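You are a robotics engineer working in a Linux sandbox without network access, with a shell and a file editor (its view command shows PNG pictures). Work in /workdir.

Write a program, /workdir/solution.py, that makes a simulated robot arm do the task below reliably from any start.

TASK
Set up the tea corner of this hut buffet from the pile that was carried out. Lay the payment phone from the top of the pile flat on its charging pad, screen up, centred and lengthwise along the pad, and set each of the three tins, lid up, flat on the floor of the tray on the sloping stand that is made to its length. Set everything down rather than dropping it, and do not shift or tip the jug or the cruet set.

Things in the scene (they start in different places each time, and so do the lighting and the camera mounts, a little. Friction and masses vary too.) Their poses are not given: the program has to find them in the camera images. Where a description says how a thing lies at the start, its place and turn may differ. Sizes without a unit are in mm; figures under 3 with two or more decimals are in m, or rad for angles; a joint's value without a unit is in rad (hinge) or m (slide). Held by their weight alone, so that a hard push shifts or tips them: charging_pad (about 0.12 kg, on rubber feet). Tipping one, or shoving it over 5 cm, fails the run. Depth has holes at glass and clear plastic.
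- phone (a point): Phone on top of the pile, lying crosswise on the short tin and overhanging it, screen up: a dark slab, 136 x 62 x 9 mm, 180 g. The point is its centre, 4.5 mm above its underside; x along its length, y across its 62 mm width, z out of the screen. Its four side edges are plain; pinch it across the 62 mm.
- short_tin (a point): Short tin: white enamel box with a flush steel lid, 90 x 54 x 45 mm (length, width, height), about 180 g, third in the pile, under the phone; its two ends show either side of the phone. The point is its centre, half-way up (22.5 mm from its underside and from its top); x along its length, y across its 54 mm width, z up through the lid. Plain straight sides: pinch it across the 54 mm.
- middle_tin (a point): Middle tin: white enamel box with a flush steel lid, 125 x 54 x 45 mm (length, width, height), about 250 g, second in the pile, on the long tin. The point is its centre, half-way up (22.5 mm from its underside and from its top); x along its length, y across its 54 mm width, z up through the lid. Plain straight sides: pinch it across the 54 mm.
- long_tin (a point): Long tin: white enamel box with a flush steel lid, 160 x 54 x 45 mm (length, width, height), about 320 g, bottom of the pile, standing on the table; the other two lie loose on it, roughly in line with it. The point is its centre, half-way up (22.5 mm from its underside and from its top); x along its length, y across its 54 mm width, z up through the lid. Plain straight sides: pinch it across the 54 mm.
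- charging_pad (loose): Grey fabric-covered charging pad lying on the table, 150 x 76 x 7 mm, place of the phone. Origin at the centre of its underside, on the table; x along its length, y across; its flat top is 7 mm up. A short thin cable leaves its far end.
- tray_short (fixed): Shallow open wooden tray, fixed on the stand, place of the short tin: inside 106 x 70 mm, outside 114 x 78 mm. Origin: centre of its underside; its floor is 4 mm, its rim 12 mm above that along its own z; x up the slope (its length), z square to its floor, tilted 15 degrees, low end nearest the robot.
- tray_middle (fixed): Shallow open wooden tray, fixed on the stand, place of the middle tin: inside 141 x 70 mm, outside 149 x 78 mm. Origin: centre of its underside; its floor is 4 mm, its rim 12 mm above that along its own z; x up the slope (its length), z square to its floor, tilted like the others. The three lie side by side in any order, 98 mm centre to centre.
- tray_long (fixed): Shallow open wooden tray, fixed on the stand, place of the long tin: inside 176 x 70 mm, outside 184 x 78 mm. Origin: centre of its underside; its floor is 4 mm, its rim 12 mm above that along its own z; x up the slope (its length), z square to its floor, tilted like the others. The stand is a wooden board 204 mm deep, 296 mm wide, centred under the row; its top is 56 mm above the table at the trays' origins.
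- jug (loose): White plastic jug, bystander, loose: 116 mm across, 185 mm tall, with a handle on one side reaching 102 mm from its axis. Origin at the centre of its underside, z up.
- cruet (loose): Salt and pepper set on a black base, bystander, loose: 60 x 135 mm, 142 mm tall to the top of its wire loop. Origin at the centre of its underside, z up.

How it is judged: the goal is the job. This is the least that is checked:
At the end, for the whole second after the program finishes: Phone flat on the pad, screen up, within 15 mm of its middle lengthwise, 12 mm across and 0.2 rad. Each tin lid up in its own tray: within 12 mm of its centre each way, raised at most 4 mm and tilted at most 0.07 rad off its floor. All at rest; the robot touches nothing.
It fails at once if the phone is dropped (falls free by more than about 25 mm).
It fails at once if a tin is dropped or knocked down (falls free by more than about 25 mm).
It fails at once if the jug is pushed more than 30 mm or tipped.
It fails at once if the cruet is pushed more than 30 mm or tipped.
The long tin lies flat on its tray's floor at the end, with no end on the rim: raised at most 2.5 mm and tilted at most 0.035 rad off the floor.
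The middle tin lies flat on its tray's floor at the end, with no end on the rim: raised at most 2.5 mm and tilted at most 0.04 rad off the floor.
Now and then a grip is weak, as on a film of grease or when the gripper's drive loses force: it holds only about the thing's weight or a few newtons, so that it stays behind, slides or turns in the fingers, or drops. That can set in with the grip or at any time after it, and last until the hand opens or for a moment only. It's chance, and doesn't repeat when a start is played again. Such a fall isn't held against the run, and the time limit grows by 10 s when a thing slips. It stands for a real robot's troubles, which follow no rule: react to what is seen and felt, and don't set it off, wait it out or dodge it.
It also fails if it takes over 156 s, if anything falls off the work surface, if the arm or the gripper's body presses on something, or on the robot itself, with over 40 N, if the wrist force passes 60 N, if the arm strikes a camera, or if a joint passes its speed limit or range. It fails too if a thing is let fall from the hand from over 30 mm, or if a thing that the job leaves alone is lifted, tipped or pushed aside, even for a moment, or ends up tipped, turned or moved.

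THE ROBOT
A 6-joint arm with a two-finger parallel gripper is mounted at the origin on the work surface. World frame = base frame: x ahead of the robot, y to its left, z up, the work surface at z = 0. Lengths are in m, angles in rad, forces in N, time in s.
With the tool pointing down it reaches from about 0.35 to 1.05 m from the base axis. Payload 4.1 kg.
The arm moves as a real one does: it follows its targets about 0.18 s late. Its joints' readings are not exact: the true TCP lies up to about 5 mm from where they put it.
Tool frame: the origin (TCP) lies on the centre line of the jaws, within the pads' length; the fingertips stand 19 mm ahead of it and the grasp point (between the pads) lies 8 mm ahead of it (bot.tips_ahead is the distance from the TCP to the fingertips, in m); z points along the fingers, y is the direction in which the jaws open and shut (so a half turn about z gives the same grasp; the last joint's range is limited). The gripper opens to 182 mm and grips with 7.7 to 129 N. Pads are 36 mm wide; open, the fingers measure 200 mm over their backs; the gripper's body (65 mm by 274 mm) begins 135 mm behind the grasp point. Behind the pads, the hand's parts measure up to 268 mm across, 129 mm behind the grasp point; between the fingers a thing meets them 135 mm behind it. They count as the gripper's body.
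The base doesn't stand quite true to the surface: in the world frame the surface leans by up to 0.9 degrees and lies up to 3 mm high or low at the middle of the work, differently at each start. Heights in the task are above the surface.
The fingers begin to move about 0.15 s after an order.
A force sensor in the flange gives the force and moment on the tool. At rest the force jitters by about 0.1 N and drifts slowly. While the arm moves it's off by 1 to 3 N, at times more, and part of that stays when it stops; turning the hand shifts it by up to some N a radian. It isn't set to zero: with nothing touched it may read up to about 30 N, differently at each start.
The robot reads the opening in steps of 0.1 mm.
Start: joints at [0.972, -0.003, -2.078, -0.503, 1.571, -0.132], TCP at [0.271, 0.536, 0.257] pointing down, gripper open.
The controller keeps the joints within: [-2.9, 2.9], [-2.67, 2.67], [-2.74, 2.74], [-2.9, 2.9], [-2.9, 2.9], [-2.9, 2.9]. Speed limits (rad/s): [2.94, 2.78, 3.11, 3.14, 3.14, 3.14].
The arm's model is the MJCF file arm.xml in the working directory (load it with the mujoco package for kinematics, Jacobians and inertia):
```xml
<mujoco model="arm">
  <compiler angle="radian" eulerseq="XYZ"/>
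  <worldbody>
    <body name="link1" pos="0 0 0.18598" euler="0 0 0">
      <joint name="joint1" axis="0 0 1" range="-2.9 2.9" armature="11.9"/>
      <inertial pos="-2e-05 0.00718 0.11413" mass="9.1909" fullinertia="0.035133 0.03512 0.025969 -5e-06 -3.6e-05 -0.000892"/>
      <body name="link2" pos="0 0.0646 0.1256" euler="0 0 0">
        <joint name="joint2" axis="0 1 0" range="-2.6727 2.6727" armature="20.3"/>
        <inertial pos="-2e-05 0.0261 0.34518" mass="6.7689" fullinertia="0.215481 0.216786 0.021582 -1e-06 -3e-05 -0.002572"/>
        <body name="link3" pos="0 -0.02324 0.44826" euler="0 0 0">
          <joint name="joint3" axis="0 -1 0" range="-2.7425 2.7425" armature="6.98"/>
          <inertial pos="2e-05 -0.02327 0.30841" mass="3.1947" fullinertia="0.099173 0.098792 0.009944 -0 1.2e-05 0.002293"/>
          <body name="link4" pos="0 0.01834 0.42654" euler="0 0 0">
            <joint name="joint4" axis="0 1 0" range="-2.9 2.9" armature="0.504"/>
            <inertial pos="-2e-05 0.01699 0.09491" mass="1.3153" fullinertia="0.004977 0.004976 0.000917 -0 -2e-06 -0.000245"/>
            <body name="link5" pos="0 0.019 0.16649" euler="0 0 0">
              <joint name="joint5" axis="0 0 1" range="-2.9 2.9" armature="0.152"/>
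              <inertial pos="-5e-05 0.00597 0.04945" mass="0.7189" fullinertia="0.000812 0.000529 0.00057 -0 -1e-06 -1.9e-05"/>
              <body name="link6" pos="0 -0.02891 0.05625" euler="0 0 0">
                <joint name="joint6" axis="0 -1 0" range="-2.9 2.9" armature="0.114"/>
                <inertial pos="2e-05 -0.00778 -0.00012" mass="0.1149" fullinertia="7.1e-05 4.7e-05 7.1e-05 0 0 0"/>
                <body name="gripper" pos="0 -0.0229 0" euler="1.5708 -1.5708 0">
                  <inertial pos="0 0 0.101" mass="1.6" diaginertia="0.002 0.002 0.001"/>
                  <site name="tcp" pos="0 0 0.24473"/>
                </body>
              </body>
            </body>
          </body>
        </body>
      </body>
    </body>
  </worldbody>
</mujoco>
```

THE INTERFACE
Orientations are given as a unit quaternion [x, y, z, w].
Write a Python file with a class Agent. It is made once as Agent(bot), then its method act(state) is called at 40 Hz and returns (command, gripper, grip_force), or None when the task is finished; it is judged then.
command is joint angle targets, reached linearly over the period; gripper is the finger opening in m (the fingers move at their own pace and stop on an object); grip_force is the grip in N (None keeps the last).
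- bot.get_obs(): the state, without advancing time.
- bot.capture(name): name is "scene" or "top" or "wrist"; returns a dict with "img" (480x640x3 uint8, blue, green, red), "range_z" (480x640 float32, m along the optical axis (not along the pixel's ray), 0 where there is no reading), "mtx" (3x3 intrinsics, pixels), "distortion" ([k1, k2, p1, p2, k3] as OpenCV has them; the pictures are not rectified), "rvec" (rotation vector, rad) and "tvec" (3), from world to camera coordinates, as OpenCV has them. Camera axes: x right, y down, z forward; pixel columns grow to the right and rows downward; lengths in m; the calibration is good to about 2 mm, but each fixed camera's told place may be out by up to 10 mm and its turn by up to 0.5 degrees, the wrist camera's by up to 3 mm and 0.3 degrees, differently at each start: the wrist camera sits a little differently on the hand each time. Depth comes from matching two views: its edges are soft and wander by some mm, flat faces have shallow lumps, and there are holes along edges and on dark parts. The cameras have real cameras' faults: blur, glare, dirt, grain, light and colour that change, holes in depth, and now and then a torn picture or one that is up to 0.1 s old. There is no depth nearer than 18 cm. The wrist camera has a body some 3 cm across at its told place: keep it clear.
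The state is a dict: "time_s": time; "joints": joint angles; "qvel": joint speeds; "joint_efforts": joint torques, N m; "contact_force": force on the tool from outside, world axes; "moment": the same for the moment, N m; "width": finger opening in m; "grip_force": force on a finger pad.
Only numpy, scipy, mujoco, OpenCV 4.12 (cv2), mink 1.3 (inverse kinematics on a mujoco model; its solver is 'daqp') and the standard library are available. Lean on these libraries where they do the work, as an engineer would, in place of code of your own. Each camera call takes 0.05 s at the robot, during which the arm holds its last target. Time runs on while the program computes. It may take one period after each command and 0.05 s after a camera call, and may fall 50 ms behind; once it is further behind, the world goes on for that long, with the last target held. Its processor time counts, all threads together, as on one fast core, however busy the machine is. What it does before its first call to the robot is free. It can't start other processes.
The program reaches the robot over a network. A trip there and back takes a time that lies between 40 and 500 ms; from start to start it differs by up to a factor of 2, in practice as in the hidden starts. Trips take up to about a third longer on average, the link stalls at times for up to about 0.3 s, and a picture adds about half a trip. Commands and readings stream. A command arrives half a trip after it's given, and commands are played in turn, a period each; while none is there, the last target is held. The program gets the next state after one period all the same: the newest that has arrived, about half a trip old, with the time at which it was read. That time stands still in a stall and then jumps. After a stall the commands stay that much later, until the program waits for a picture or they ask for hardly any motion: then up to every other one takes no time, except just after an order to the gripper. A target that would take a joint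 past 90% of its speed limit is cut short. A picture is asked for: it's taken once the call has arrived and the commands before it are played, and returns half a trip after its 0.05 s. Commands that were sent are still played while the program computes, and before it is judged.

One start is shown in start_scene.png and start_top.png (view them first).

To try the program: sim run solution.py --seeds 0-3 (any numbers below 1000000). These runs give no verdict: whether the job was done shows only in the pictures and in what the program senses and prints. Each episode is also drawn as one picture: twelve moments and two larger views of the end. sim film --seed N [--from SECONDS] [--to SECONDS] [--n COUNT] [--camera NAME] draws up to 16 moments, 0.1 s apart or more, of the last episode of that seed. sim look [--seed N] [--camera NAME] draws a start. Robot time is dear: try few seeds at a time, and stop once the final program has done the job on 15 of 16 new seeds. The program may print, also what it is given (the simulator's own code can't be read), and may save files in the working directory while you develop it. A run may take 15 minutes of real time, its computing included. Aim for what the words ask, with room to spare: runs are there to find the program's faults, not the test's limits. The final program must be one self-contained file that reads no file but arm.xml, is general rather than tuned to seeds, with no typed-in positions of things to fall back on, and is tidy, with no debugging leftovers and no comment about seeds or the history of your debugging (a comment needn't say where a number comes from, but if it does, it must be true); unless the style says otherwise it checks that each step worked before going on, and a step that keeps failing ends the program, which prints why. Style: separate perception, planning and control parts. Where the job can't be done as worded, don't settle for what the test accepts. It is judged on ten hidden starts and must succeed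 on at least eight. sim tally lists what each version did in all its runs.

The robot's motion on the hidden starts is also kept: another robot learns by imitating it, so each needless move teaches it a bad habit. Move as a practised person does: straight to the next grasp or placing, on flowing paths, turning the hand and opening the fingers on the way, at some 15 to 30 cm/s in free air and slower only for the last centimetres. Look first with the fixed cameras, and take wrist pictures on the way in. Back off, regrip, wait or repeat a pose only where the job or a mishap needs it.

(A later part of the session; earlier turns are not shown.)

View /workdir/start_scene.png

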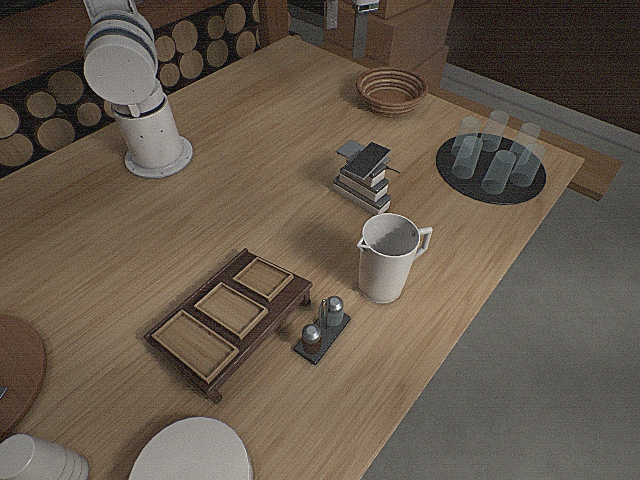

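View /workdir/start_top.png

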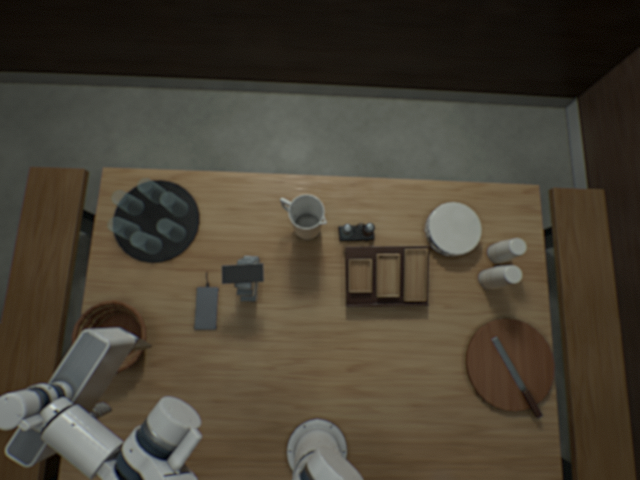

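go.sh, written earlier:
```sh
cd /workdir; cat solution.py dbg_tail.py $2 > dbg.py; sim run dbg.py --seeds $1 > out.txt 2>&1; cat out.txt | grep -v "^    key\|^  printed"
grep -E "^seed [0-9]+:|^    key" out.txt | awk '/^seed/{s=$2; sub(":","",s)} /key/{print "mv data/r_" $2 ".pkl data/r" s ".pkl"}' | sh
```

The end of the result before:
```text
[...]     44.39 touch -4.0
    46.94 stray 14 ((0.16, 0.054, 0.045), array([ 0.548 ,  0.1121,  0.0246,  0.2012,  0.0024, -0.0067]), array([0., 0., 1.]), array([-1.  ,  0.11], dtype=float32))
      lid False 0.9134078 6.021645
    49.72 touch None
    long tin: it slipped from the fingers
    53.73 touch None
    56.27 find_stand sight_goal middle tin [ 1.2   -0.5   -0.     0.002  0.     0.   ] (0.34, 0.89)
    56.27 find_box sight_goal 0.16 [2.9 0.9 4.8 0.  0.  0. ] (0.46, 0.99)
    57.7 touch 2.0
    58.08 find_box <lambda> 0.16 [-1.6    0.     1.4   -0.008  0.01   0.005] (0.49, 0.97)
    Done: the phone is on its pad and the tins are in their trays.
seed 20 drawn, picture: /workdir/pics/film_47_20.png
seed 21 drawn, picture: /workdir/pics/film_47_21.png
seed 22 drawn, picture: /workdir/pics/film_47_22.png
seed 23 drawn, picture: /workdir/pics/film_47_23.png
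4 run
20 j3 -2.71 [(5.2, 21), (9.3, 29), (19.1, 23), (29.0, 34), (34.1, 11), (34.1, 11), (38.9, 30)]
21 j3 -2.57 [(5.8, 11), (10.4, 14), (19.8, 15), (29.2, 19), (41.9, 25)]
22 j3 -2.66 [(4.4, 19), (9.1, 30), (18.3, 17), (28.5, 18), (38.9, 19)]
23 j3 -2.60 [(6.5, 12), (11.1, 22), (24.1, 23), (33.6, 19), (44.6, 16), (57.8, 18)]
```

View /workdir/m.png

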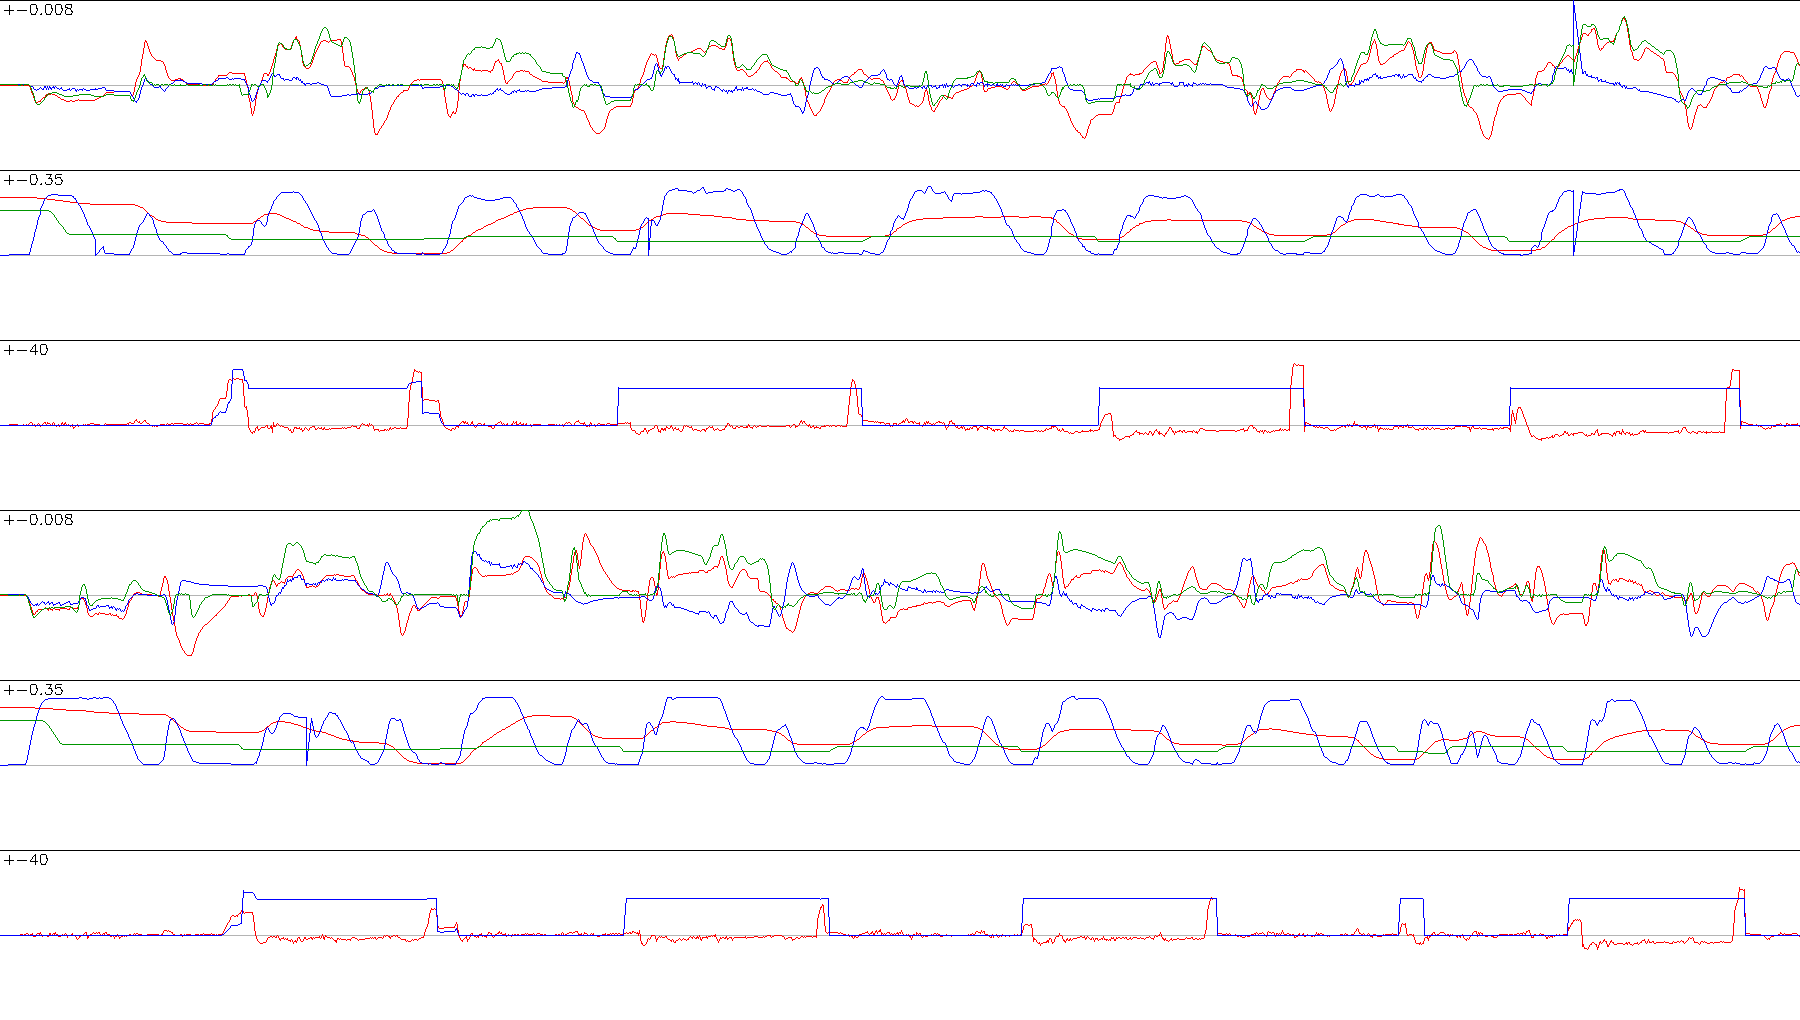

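```bash
cd /workdir && ls && cat go.sh && sed -n 1,520p solution.py
```

```bash
cd /workdir && sed -n 520,1000p solution.py
```

```bash
cd /workdir && sed -n 1000,1420p solution.py; cat dbg_tail.py
```

```text
a1.png
a2.png
a3.png
a4.png
arm.xml
b1.png
b2.png
b3.png
b4.png
data
dbg.py
dbg_tail.py
drop.py
fv.py
go.sh
id.py
id2.py
id3.py
m.png
m2.png
out.txt
pics
pk.py
probe.py
probe2.py
rc.py
solution.py
start_scene.png
start_top.png
tl.py
tr.py
ts.py
v.py
v2.py
v3.py
cd /workdir; cat solution.py dbg_tail.py $2 > dbg.py; sim run dbg.py --seeds $1 > out.txt 2>&1; cat out.txt | grep -v "^    key\|^  printed"
grep -E "^seed [0-9]+:|^    key" out.txt | awk '/^seed/{s=$2; sub(":","",s)} /key/{print "mv data/r_" $2 ".pkl data/r" s ".pkl"}' | sh
"""Sets up the tea corner: the phone on its pad, each tin in its tray.

Perception finds poses in pictures, Planning turns poses into grasps and paths,
Control plays paths while watching force and grip, and Task strings them together.

Poses are 4x4 matrices in the robot's frame; lengths are in m. The "hand" frame lies
between the fingertips: x towards the wrist camera, y across the jaws, z up the fingers.
"""
import itertools
from collections import deque
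from dataclasses import dataclass, field

import cv2
import mink
import mujoco
import numpy as np
from scipy.interpolate import BPoly
from scipy.ndimage import uniform_filter1d
from scipy.spatial import cKDTree
from scipy.spatial.transform import Rotation

cv2.setNumThreads(1)

# ======================================================================================
# The things, and geometry helpers
# ======================================================================================

SIZES = {  # in the order of the pile, top first
    "phone": (0.136, 0.062, 0.009),
    "short tin": (0.090, 0.054, 0.045),
    "middle tin": (0.125, 0.054, 0.045),
    "long tin": (0.160, 0.054, 0.045),
}
PILE_HEIGHT = sum(size[2] for size in SIZES.values())
PAD = (0.150, 0.076, 0.007)
BOARD = (0.204, 0.296)
BOARD_HEIGHT, BOARD_SLOPE = 0.056, np.radians(15)
TRAY_LENGTHS = {"short tin": 0.114, "middle tin": 0.149, "long tin": 0.184}
TRAY_WIDTH, TRAY_PITCH, TRAY_WALL, TRAY_FLOOR, TRAY_RIM = 0.078, 0.098, 0.004, 0.004, 0.012
JUG_HEIGHT = 0.185
WORK_CENTRE, WORK_HALF = (0.62, 0.0), (0.34, 0.58)  # the surface within reach in front of the arm
UP = np.array([0.0, 0.0, 1.0])


class Failure(Exception):
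    """The job cannot go on."""


class Mishap(Exception):
    """A step went wrong and can be tried again."""


def shift(x=0.0, y=0.0, z=0.0):
    pose = np.eye(4)
    pose[:3, 3] = x, y, z
    return pose


def turn(yaw=0.0, pitch=0.0, roll=0.0):
    pose = np.eye(4)
    pose[:3, :3] = Rotation.from_euler("ZYX", [yaw, pitch, roll]).as_matrix()
    return pose


def angles(pose):
    """Yaw, pitch and roll of a pose."""
    return Rotation.from_matrix(pose[..., :3, :3]).as_euler("ZYX")


def inverse(pose):
    return np.linalg.inv(pose)


def transform(pose, points):
    return points @ pose[:3, :3].T + pose[:3, 3]


def tilt(pose):
    """Angle between a pose's z axis and its parent's."""
    return np.arccos(np.clip(pose[2, 2], -1, 1))


def box_distance(local_points, size):
    """Distance from points to a box centred on their origin; negative inside."""
    beyond = np.abs(local_points) - np.asarray(size) / 2
    return np.linalg.norm(np.maximum(beyond, 0), axis=-1) + np.minimum(beyond.max(axis=-1), 0)


def box_surface(pose, size, step=0.012):
    """A lattice of points on a box's faces."""
    axes = [np.linspace(-side / 2, side / 2, int(side / step) + 2) for side in size]
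    points = np.stack(np.meshgrid(*axes), axis=-1).reshape(-1, 3)
    return transform(pose, points[box_distance(points, size) > -1e-6])


@dataclass(eq=False)
class Thing:
    """A phone or tin as it lies: z of its pose is out of its upper face, x along that face."""
    name: str
    size: tuple
    pose: np.ndarray  # of its centre
    lid: np.ndarray = field(default_factory=UP.copy)  # which way its lid or screen faces
    sighted: bool = False  # by the wrist camera
    placed: bool = False

    @property
    def is_phone(self):
        return self.name == "phone"

    @property
    def upright(self):
        return self.lid @ self.pose[:3, 2] > 0.5


@dataclass
class Scene:
    """What the robot believes about the table."""
    things: list
    pad: np.ndarray      # centre of the pad
    stand: np.ndarray    # centre of the board's top, x up the slope
    order: tuple         # the tins' trays, from right to left
    clutter: np.ndarray  # points on everything else that stands on the table
    table: np.ndarray
    side_camera: np.ndarray  # the scene camera's corrected pose
    nearby: np.ndarray = field(default_factory=lambda: np.empty((0, 3)))  # points around a fallen thing

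    def goal(self, thing):
        height = SIZES[thing.name][2]
        if thing.is_phone:
            return self.pad @ shift(z=(PAD[2] + height) / 2)
        slot = self.order.index(thing.name) - 1
        return self.stand @ shift(0, slot * TRAY_PITCH, TRAY_FLOOR + height / 2)

    def misplacement(self, thing):
        """What is wrong with how a thing lies in its place; None if nothing."""
        error = inverse(self.goal(thing)) @ thing.pose
        x, y, z = error[:3, 3]
        yaw = (angles(error)[0] + np.pi / 2) % np.pi - np.pi / 2
        if abs(x) > 0.0105 or abs(y) > 0.0085 or abs(yaw) > 0.13:
            return f"it lies {1000 * np.hypot(x, y):.0f} mm and {abs(yaw):.2f} rad off its place"
        if abs(z) > 0.0035 or tilt(error) > 0.033:
            return f"it lies raised by {1000 * z:.1f} mm and tilted by {tilt(error):.2f} rad"
        return None

    def boxes(self, skip=None):
        """Pose and size of every known solid but one."""
        board = (self.stand @ shift(z=TRAY_RIM - 0.02), (*BOARD, 0.04))
        return [board, (self.pad, PAD)] + [(t.pose, t.size) for t in self.things if t is not skip]

    def obstacles(self, skip=None):
        return np.vstack([self.clutter, self.nearby] + [box_surface(*box) for box in self.boxes(skip)])

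    def move(self, correction):
        for thing in self.things:
            thing.pose = correction @ thing.pose
        self.pad, self.stand, self.table = (correction @ p for p in (self.pad, self.stand, self.table))
        self.side_camera = correction @ self.side_camera
        self.clutter = transform(correction, self.clutter)


# ======================================================================================
# Perception
# ======================================================================================

class View:
    """One picture, freed of lens distortion. Missing depth is NaN."""

    def __init__(self, shot):
        self.matrix = np.asarray(shot["mtx"], float)
        self.image, depth = shot["img"], cv2.medianBlur(shot["range_z"], 5)
        distortion = np.asarray(shot["distortion"], float)
        if distortion.any():
            maps = cv2.initUndistortRectifyMap(self.matrix, distortion, None, self.matrix,
                                               depth.shape[::-1], cv2.CV_32FC1)
            self.image = cv2.remap(self.image, *maps, cv2.INTER_LINEAR)
            depth = cv2.remap(depth, *maps, cv2.INTER_NEAREST)
        self.depth = np.where(depth > 0, depth, np.nan).astype(np.float32)
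        world_to_camera = shift(*np.ravel(shot["tvec"]))
        world_to_camera[:3, :3] = cv2.Rodrigues(np.asarray(shot["rvec"], float))[0]
        self.pose = inverse(world_to_camera)

    def cloud(self, stride):
        depth = self.depth[::stride, ::stride]
        rows, cols = np.nonzero(np.isfinite(depth))
        rays = np.c_[cols * stride, rows * stride, np.ones(len(rows))] @ inverse(self.matrix).T
        return transform(self.pose, rays * depth[rows, cols, None])

    def _pixels(self, plane, grid):
        local = inverse(self.pose) @ plane
        homography = self.matrix @ local[:3, [0, 1, 3]]
        u, v, w = (a * grid.x + b * grid.y + c for a, b, c in homography.astype(np.float32))
        return u / w, v / w, w

    def colours(self, plane, grid):
        """The picture as projected on a plane."""
        u, v, _ = self._pixels(plane, grid)
        return cv2.remap(self.image, u, v, cv2.INTER_LINEAR).astype(np.float32)

    def surface(self, plane, grid):
        """The points seen through each cell of a grid on a plane, in the plane's frame."""
        u, v, distance = self._pixels(plane, grid)
        share = cv2.remap(self.depth, u, v, cv2.INTER_NEAREST, borderValue=np.nan) / distance
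        x, y, z = (inverse(plane) @ self.pose)[:3, 3].astype(np.float32)
        return np.dstack([x + (grid.x - x) * share, y + (grid.y - y) * share, z - z * share])

    def relief(self, plane, grid):
        return self.surface(plane, grid)[..., 2]


class Grid:
    """Cell centres around the origin of a plane: columns run along x, rows along y."""

    def __init__(self, half_x, half_y, cell):
        self.cell = cell
        axes = [np.arange(-round(h / cell), round(h / cell) + 1) * cell for h in (half_x, half_y)]
        self.x, self.y = (a.astype(np.float32) for a in np.meshgrid(*axes))

    def rectangle(self, length, width, y=0.0):
        """How much of each cell a rectangle covers."""
        along = np.clip((length / 2 - np.abs(self.x)) / self.cell + 0.5, 0, 1)
        across = np.clip((width / 2 - np.abs(self.y - y)) / self.cell + 0.5, 0, 1)
        return (along * across).astype(np.float32)

    def blur(self, values, sigma):
        return cv2.GaussianBlur(values, (0, 0), sigma / self.cell)


@dataclass
class Match:
    offset: np.ndarray  # of the template from the centre of the evidence
    score: float        # 1 for perfect evidence under the whole template
    agreement: float    # 1 if the evidence there is, however little, all agrees


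def peak(values, index):
    """A maximum's index, refined by a parabola."""
    if not 0 < index < len(values) - 1:
        return float(index)
    before, top, after = values[index - 1:index + 2]
    return index + 0.5 * (before - after) / min(before - 2 * top + after, -1e-9)


def match(evidence, template, cell, reach, yaws):
    """Slides and turns a template over evidence to where their product is greatest."""
    evidence = np.nan_to_num(evidence).astype(np.float32)
    rows, cols = template.shape
    slack = round(reach / cell)
    size = np.array([cols, rows]) + 2 * slack
    centre = (np.array(evidence.shape[::-1]) - 1) / 2

    def correlate(yaw):
        warp = cv2.getRotationMatrix2D(tuple(centre), np.degrees(yaw), 1)
        warp[:, 2] += (size - 1) / 2 - centre
        turned = cv2.warpAffine(evidence, warp, tuple(size))
        return turned, cv2.matchTemplate(turned, template, cv2.TM_CCORR)

    best = [correlate(yaw)[1].max() for yaw in yaws]
    yaw = np.interp(peak(best, int(np.argmax(best))), range(len(yaws)), yaws)
    turned, scores = correlate(yaw)
    row, col = np.unravel_index(scores.argmax(), scores.shape)
    x, y = (peak(scores[row], col) - slack) * cell, (peak(scores[:, col], row) - slack) * cell
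    weight = np.abs(turned[row:row + rows, col:col + cols] * template).sum()
    return Match(turn(yaw) @ shift(x, y), scores.max() / np.abs(template).sum(),
                 scores.max() / max(weight, 1e-6))


def outline_template(size, cell, band):
    """+1 on a rectangle and -1 on a band around it."""
    grid = Grid(size[0] / 2 + band + 2 * cell, size[1] / 2 + band + 2 * cell, cell)
    outer = grid.rectangle(size[0] + 2 * band, size[1] + 2 * band)
    return grid.blur(2 * grid.rectangle(*size[:2]) - outer, cell)


def edge_template(size, cell):
    """Answers only to a step at a rectangle's edges, so that hidden parts do not pull it aside."""
    grid = Grid(size[0] / 2 + 0.008, size[1] / 2 + 0.008, cell)
    inside = grid.rectangle(*size[:2])
    return grid.blur(inside, cell) - grid.blur(inside, 0.003)


def face_evidence(relief, tolerance):
    """+1 where a surface lies in the plane, -1 where one sees past it, 0 where it is hidden."""
    return np.where(relief < tolerance, np.clip(3 * (relief / tolerance + 1), -1, 1), 0)


def fit_plane(points, tolerance, max_slope=0.8, level_below=0.0):
    """The main plane among points, as a pose over their origin, and the points' mask in it.

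    A slope under level_below is put down to noise. Returns None without a plane.
    """
    if len(points) < 30:
        return None
    design, z = np.c_[points[:, :2], np.ones(len(points))], points[:, 2]
    triples = np.random.default_rng(0).integers(len(points), size=(80, 3))
    triples = triples[np.abs(np.linalg.det(design[triples])) > 1e-6]
    trials = np.linalg.solve(design[triples], z[triples, None])[..., 0]
    trials = np.vstack([[0, 0, np.median(z)], trials[np.hypot(*trials[:, :2].T) < max_slope]])
    few = slice(None, None, len(points) // 400 + 1)
    misfit = np.minimum(np.abs(trials @ design[few].T - z[few]), tolerance)
    a, b, c = trials[misfit.sum(axis=1).argmin()]
    for _ in range(3):
        inside = np.abs(design @ [a, b, c] - z) < tolerance
        if inside.sum() < 20:
            return None
        a, b, c = np.linalg.lstsq(design[inside], z[inside], rcond=None)[0]
    if np.hypot(a, b) < level_below:
        a, b, c = 0, 0, np.median(z[inside])
    return shift(z=c) @ turn(0, -np.arctan(a), np.arctan(b / np.hypot(1, a))), inside


def find_table(view, guess):
    """The table's plane, as a small correction of a guess."""
    points = transform(inverse(guess), view.cloud(6))
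    near = (np.abs(points) < (*WORK_HALF, 0.035)).all(axis=1)
    fit = fit_plane(points[near], 0.006, max_slope=0.05)
    if fit is None:
        raise Mishap("the table is not seen")
    return guess @ fit[0]


def fit_box(view, guess, size, reach=0.03, swing=0.3, gate=0.018, level_below=0.035, step=0.004):
    """A box's pose from the depth of its top face near a guess, and a score; None if it is not there.

    reach, swing and gate bound the guess's error along the face, in yaw and in height.
    The face stands at least twice `step` above whatever lies around it.
    """
    cell, band = 0.0015, 0.008
    face = guess @ shift(z=size[2] / 2)
    within = Grid(size[0] / 2 - 0.005, size[1] / 2 - 0.005, 0.002)
    passes = ((outline_template(size, cell, band), reach, swing, gate),
              (edge_template(size, cell), 0.006, min(swing, 0.075), 0.006))
    score = None
    for template, reach, swing, gate in passes:
        points = view.surface(face, within).reshape(-1, 3)
        fit = fit_plane(points[np.abs(points[:, 2]) < gate], 0.002, level_below=level_below)
        if fit is None:
            return None
        face = face @ fit[0]
        half = size[0] / 2 + band + reach
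        evidence = face_evidence(view.relief(face, Grid(half, half, cell)), step)
        yaws = np.linspace(-swing, swing, max(7, round(swing / 0.03)) | 1) if swing else [0.0]
        found = match(evidence, template, cell, reach, yaws)
        if score is None:
            if found.score < 0.2 or found.agreement < 0.85:
                return None
            score = found.score
        face = face @ found.offset
    for end in (-1, 1):  # a face that goes on past its ends belongs to something longer
        beyond = view.relief(face @ shift(end * (size[0] / 2 + 0.014)), Grid(0.006, size[1] / 2 - 0.006, 0.002))
        if (np.abs(beyond) < 0.002).mean() > 0.6:
            return None
    return face @ shift(z=-size[2] / 2), score


def find_box(view, guess, size, **bounds):
    found = fit_box(view, guess, size, **bounds)
    return found and found[0]


def tray_cover(grid, order, inset=0.0):
    """How much of each cell of the board the trays cover, less a margin."""
    return sum(grid.rectangle(TRAY_LENGTHS[name] - 2 * inset, TRAY_WIDTH - 2 * inset, slot * TRAY_PITCH)
               for slot, name in enumerate(order, -1))


def find_stand(view, guess, order, reach=0.025, swing=0.1):
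    """The stand's pose from the trays' rims in a wrist picture; None if too little of them shows."""
    cell = 0.002
    board = Grid(BOARD[0] / 2 - 0.004, BOARD[1] / 2, cell)
    floors, rims = tray_cover(board, order, TRAY_WALL + 0.006), tray_cover(board, order)
    rims = board.blur(rims - tray_cover(board, order, TRAY_WALL), cell)
    template = rims - board.blur(rims, 0.006)
    stand = guess
    for reach, swing, gate in ((reach, swing, 0.015), (0.006, 0.024, 0.004)):
        floor = stand @ shift(z=TRAY_FLOOR)
        points = view.surface(floor, board)[floors > 0.99]
        fit = fit_plane(points[np.abs(points[:, 2]) < gate], 0.002, max_slope=0.06, level_below=0.02)
        if fit is None:
            return None
        stand = floor @ fit[0] @ shift(z=-TRAY_FLOOR)
        around = Grid(BOARD[0] / 2 + reach + 0.02, BOARD[1] / 2 + reach + 0.02, cell)
        height = view.relief(stand @ shift(z=TRAY_RIM), around) + TRAY_RIM
        seen = (np.abs(height - TRAY_RIM / 2) < TRAY_RIM).astype(np.float32)
        height = np.nan_to_num(height) * seen
        ridges = seen * (height - around.blur(height, 0.006) / (around.blur(seen, 0.006) + 1e-6))
        found = match(np.clip(ridges / 0.003, -1, 1), template, cell, reach, np.linspace(-swing, swing, 7))
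        stand = stand @ found.offset
    return stand if found.score > 0.08 and found.agreement > 0.6 else None


def survey_phone(views, table):
    """The phone is the slab of its size at the pile's height."""
    cell, size = 0.005, SIZES["phone"]
    plane, grid = table @ shift(z=PILE_HEIGHT), Grid(*WORK_HALF, cell)
    for view in views:
        relief = view.relief(plane, grid)
        flat = cv2.blur((np.abs(relief) < 0.009).astype(np.float32), (11, 11))
        cell_index = np.unravel_index(cv2.blur(flat, (9, 9)).argmax(), flat.shape)
        spot = plane @ shift(grid.x[cell_index], grid.y[cell_index])
        evidence = face_evidence(view.relief(spot, Grid(0.13, 0.13, 0.003)), 0.006)
        found = match(evidence, outline_template(size, 0.003, 0.012), 0.003, 0.04,
                      np.linspace(-1.7, 1.7, 29))
        if found.score > 0.5:
            return spot @ found.offset @ shift(z=-size[2] / 2)
    raise Mishap("the phone is not seen on the pile")


def survey_stand(views, table):
    """The stand is the board of its size and height, its low end towards the robot."""
    cell = 0.008
    grid = Grid(*WORK_HALF, cell)
    template = outline_template(BOARD, cell, 0.024)
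    for view in views:
        points = transform(inverse(table), view.cloud(2))
        points = points[np.abs(points[:, 2] - BOARD_HEIGHT - TRAY_FLOOR) < 0.038]
        edges = [np.append(axis, axis[-1] + cell) - cell / 2 for axis in (grid.y[:, 0], grid.x[0])]
        filled = np.histogram2d(points[:, 1], points[:, 0], edges)[0] > 0
        found = match(2.0 * filled - 1, template, cell, 0.5, np.linspace(-0.75, 0.75, 13))
        if found.score > 0.6:
            return table @ found.offset @ shift(z=BOARD_HEIGHT) @ turn(pitch=-BOARD_SLOPE)
    raise Mishap("the stand is not seen")


def survey_trays(view, stand):
    """For each order of the light trays on the dark board: its score and the stand's pose."""
    cell = 0.004
    around, board = Grid(0.17, 0.21, cell), Grid(BOARD[0] / 2 - 0.004, BOARD[1] / 2 - 0.002, cell)
    light = np.log(view.colours(stand @ shift(z=TRAY_RIM / 2), around).mean(axis=2) + 10)
    dark, bright = np.percentile(light[around.rectangle(*BOARD) > 0], [10, 65])
    light = np.clip(2 * (light - dark) / (bright - dark + 1e-3) - 1, -1, 1)
    results = {}
    for order in itertools.permutations(TRAY_LENGTHS):
        cover = board.blur(tray_cover(board, order), cell / 2)
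        found = match(light, cover - cover.mean(), cell, 0.04, np.linspace(-0.12, 0.12, 5))
        results[order] = found.score, stand @ found.offset
    return results


def survey_pad(views, table, tall):
    """The pad is the low patch of its size that is greyer and darker than the wood."""
    cell = 0.006
    plane, grid = table @ shift(z=PAD[2]), Grid(*WORK_HALF, cell)
    evidence = 0
    for view in views:
        blue, _, red = np.moveaxis(np.log(view.colours(plane, grid) + 8), 2, 0)
        height = view.relief(plane, grid)
        hidden = cv2.dilate((np.abs(height) > 0.02).astype(np.uint8), np.ones((3, 3))) > 0
        woodiness = red - blue + 0.3 * red
        wood = np.median(woodiness[np.abs(height) < 0.02])
        coded = np.clip(128 + 80 * np.where(hidden, 0, woodiness - wood), 0, 255).astype(np.uint8)
        greyness = (cv2.medianBlur(coded, 35).astype(np.float32) - coded) / 80
        evidence = evidence + np.where(hidden, 0, np.clip(greyness / 0.2 - 0.5, -0.5, 1))
    x, y, _ = transform(inverse(plane), tall).T
    cols, rows = (np.round(v / cell).astype(int) + n // 2 for v, n in zip((x, y), grid.x.shape[::-1]))
    inside = (cols >= 0) & (cols < grid.x.shape[1]) & (rows >= 0) & (rows < grid.x.shape[0])
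    evidence[rows[inside], cols[inside]] = -1
    found = match(evidence / len(views), outline_template(PAD, cell, 0.018), cell, 0.52,
                  np.linspace(-1.6, 1.6, 17))
    if found.score < 0.15:
        raise Mishap("the pad is not seen")
    pad = plane @ found.offset
    close = match(evidence_around(evidence, found.offset, cell), outline_template(PAD, cell, 0.018),
                  cell, 0.018, np.linspace(-0.15, 0.15, 7))
    return pad @ close.offset @ shift(z=-PAD[2] / 2)


def evidence_around(evidence, offset, cell, half=25):
    """A square cut from evidence, centred on and turned with an offset from its middle."""
    middle = (np.array(evidence.shape[::-1]) - 1) / 2 + offset[:2, 3] / cell
    warp = np.c_[offset[:2, :2], middle - offset[:2, :2] @ [half, half]]
    return cv2.warpAffine(evidence.astype(np.float32), warp, (2 * half + 1,) * 2,
                          flags=cv2.INTER_LINEAR | cv2.WARP_INVERSE_MAP)


def survey_clutter(views, table, boxes):
    """Points on whatever stands on the table besides the given boxes."""
    points = transform(inverse(table), np.vstack([view.cloud(2) for view in views]))
    points = points[(points[:, 2] > 0.025) & (points[:, 2] < JUG_HEIGHT + 0.01)
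                    & (np.abs(points[:, :2]) < np.add(WORK_HALF, 0.12)).all(axis=1)]
    cells = np.round(points / 0.012).astype(int)
    points = transform(table, points[np.unique(cells @ [1_000_000, 1000, 1], return_index=True)[1]])
    for pose, size in boxes:
        points = points[box_distance(transform(inverse(pose), points), size) > 0.015]
    neighbours = cKDTree(points).query(points, k=4)[0][:, -1]
    return points[neighbours < 0.02]


def survey(side, top):
    """Finds everything roughly with the two fixed cameras, in a frame levelled with the table."""
    views, table = (side, top), shift(*WORK_CENTRE)
    for view in views:
        view.pose = table @ inverse(find_table(view, table)) @ view.pose
    stand = survey_stand(views, table)
    side_trays, top_trays = (survey_trays(view, stand) for view in views)
    order = max(side_trays, key=lambda o: side_trays[o][0] + top_trays[o][0])
    (side_score, stand), (top_score, top_stand) = side_trays[order], top_trays[order]
    if max(side_score, top_score) < 0.5:
        raise Mishap("the trays are not seen")
    top.pose = shift(*(stand - top_stand)[:2, 3]) @ top.pose
    stand[2, 3] = BOARD_HEIGHT

    phone = survey_phone(views, table)
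    things, pose = [], phone
    for name, size in SIZES.items():
        if things:
            above = things[-1]
            pose = above.pose @ shift(z=-(above.size[2] + size[2]) / 2) @ turn(np.pi / 2 * above.is_phone)
        things.append(Thing(name, size, pose))
    pile = (things[2].pose, (0.19, 0.13, PILE_HEIGHT + 0.02))
    under_board = (stand @ shift(z=TRAY_RIM - 0.05), (*BOARD, 0.1))
    clutter = survey_clutter(views, table, [pile, under_board, (phone, SIZES["phone"])])
    pad = survey_pad(views, table, clutter)
    return Scene(things, pad, stand, order, clutter, table, side.pose)


def lightness(view, thing, table):
    """Brightness of a thing's upper face over that of the table around it; None if it is hidden."""
    face, grid = thing.pose @ shift(z=thing.size[2] / 2), Grid(thing.size[0] / 2 - 0.012, 0.014, 0.002)
    below, around = shift(*(thing.pose - table)[:2, 3]) @ table, Grid(0.15, 0.15, 0.008)
    top = view.colours(face, grid)[np.abs(view.relief(face, grid)) < 0.012]
```

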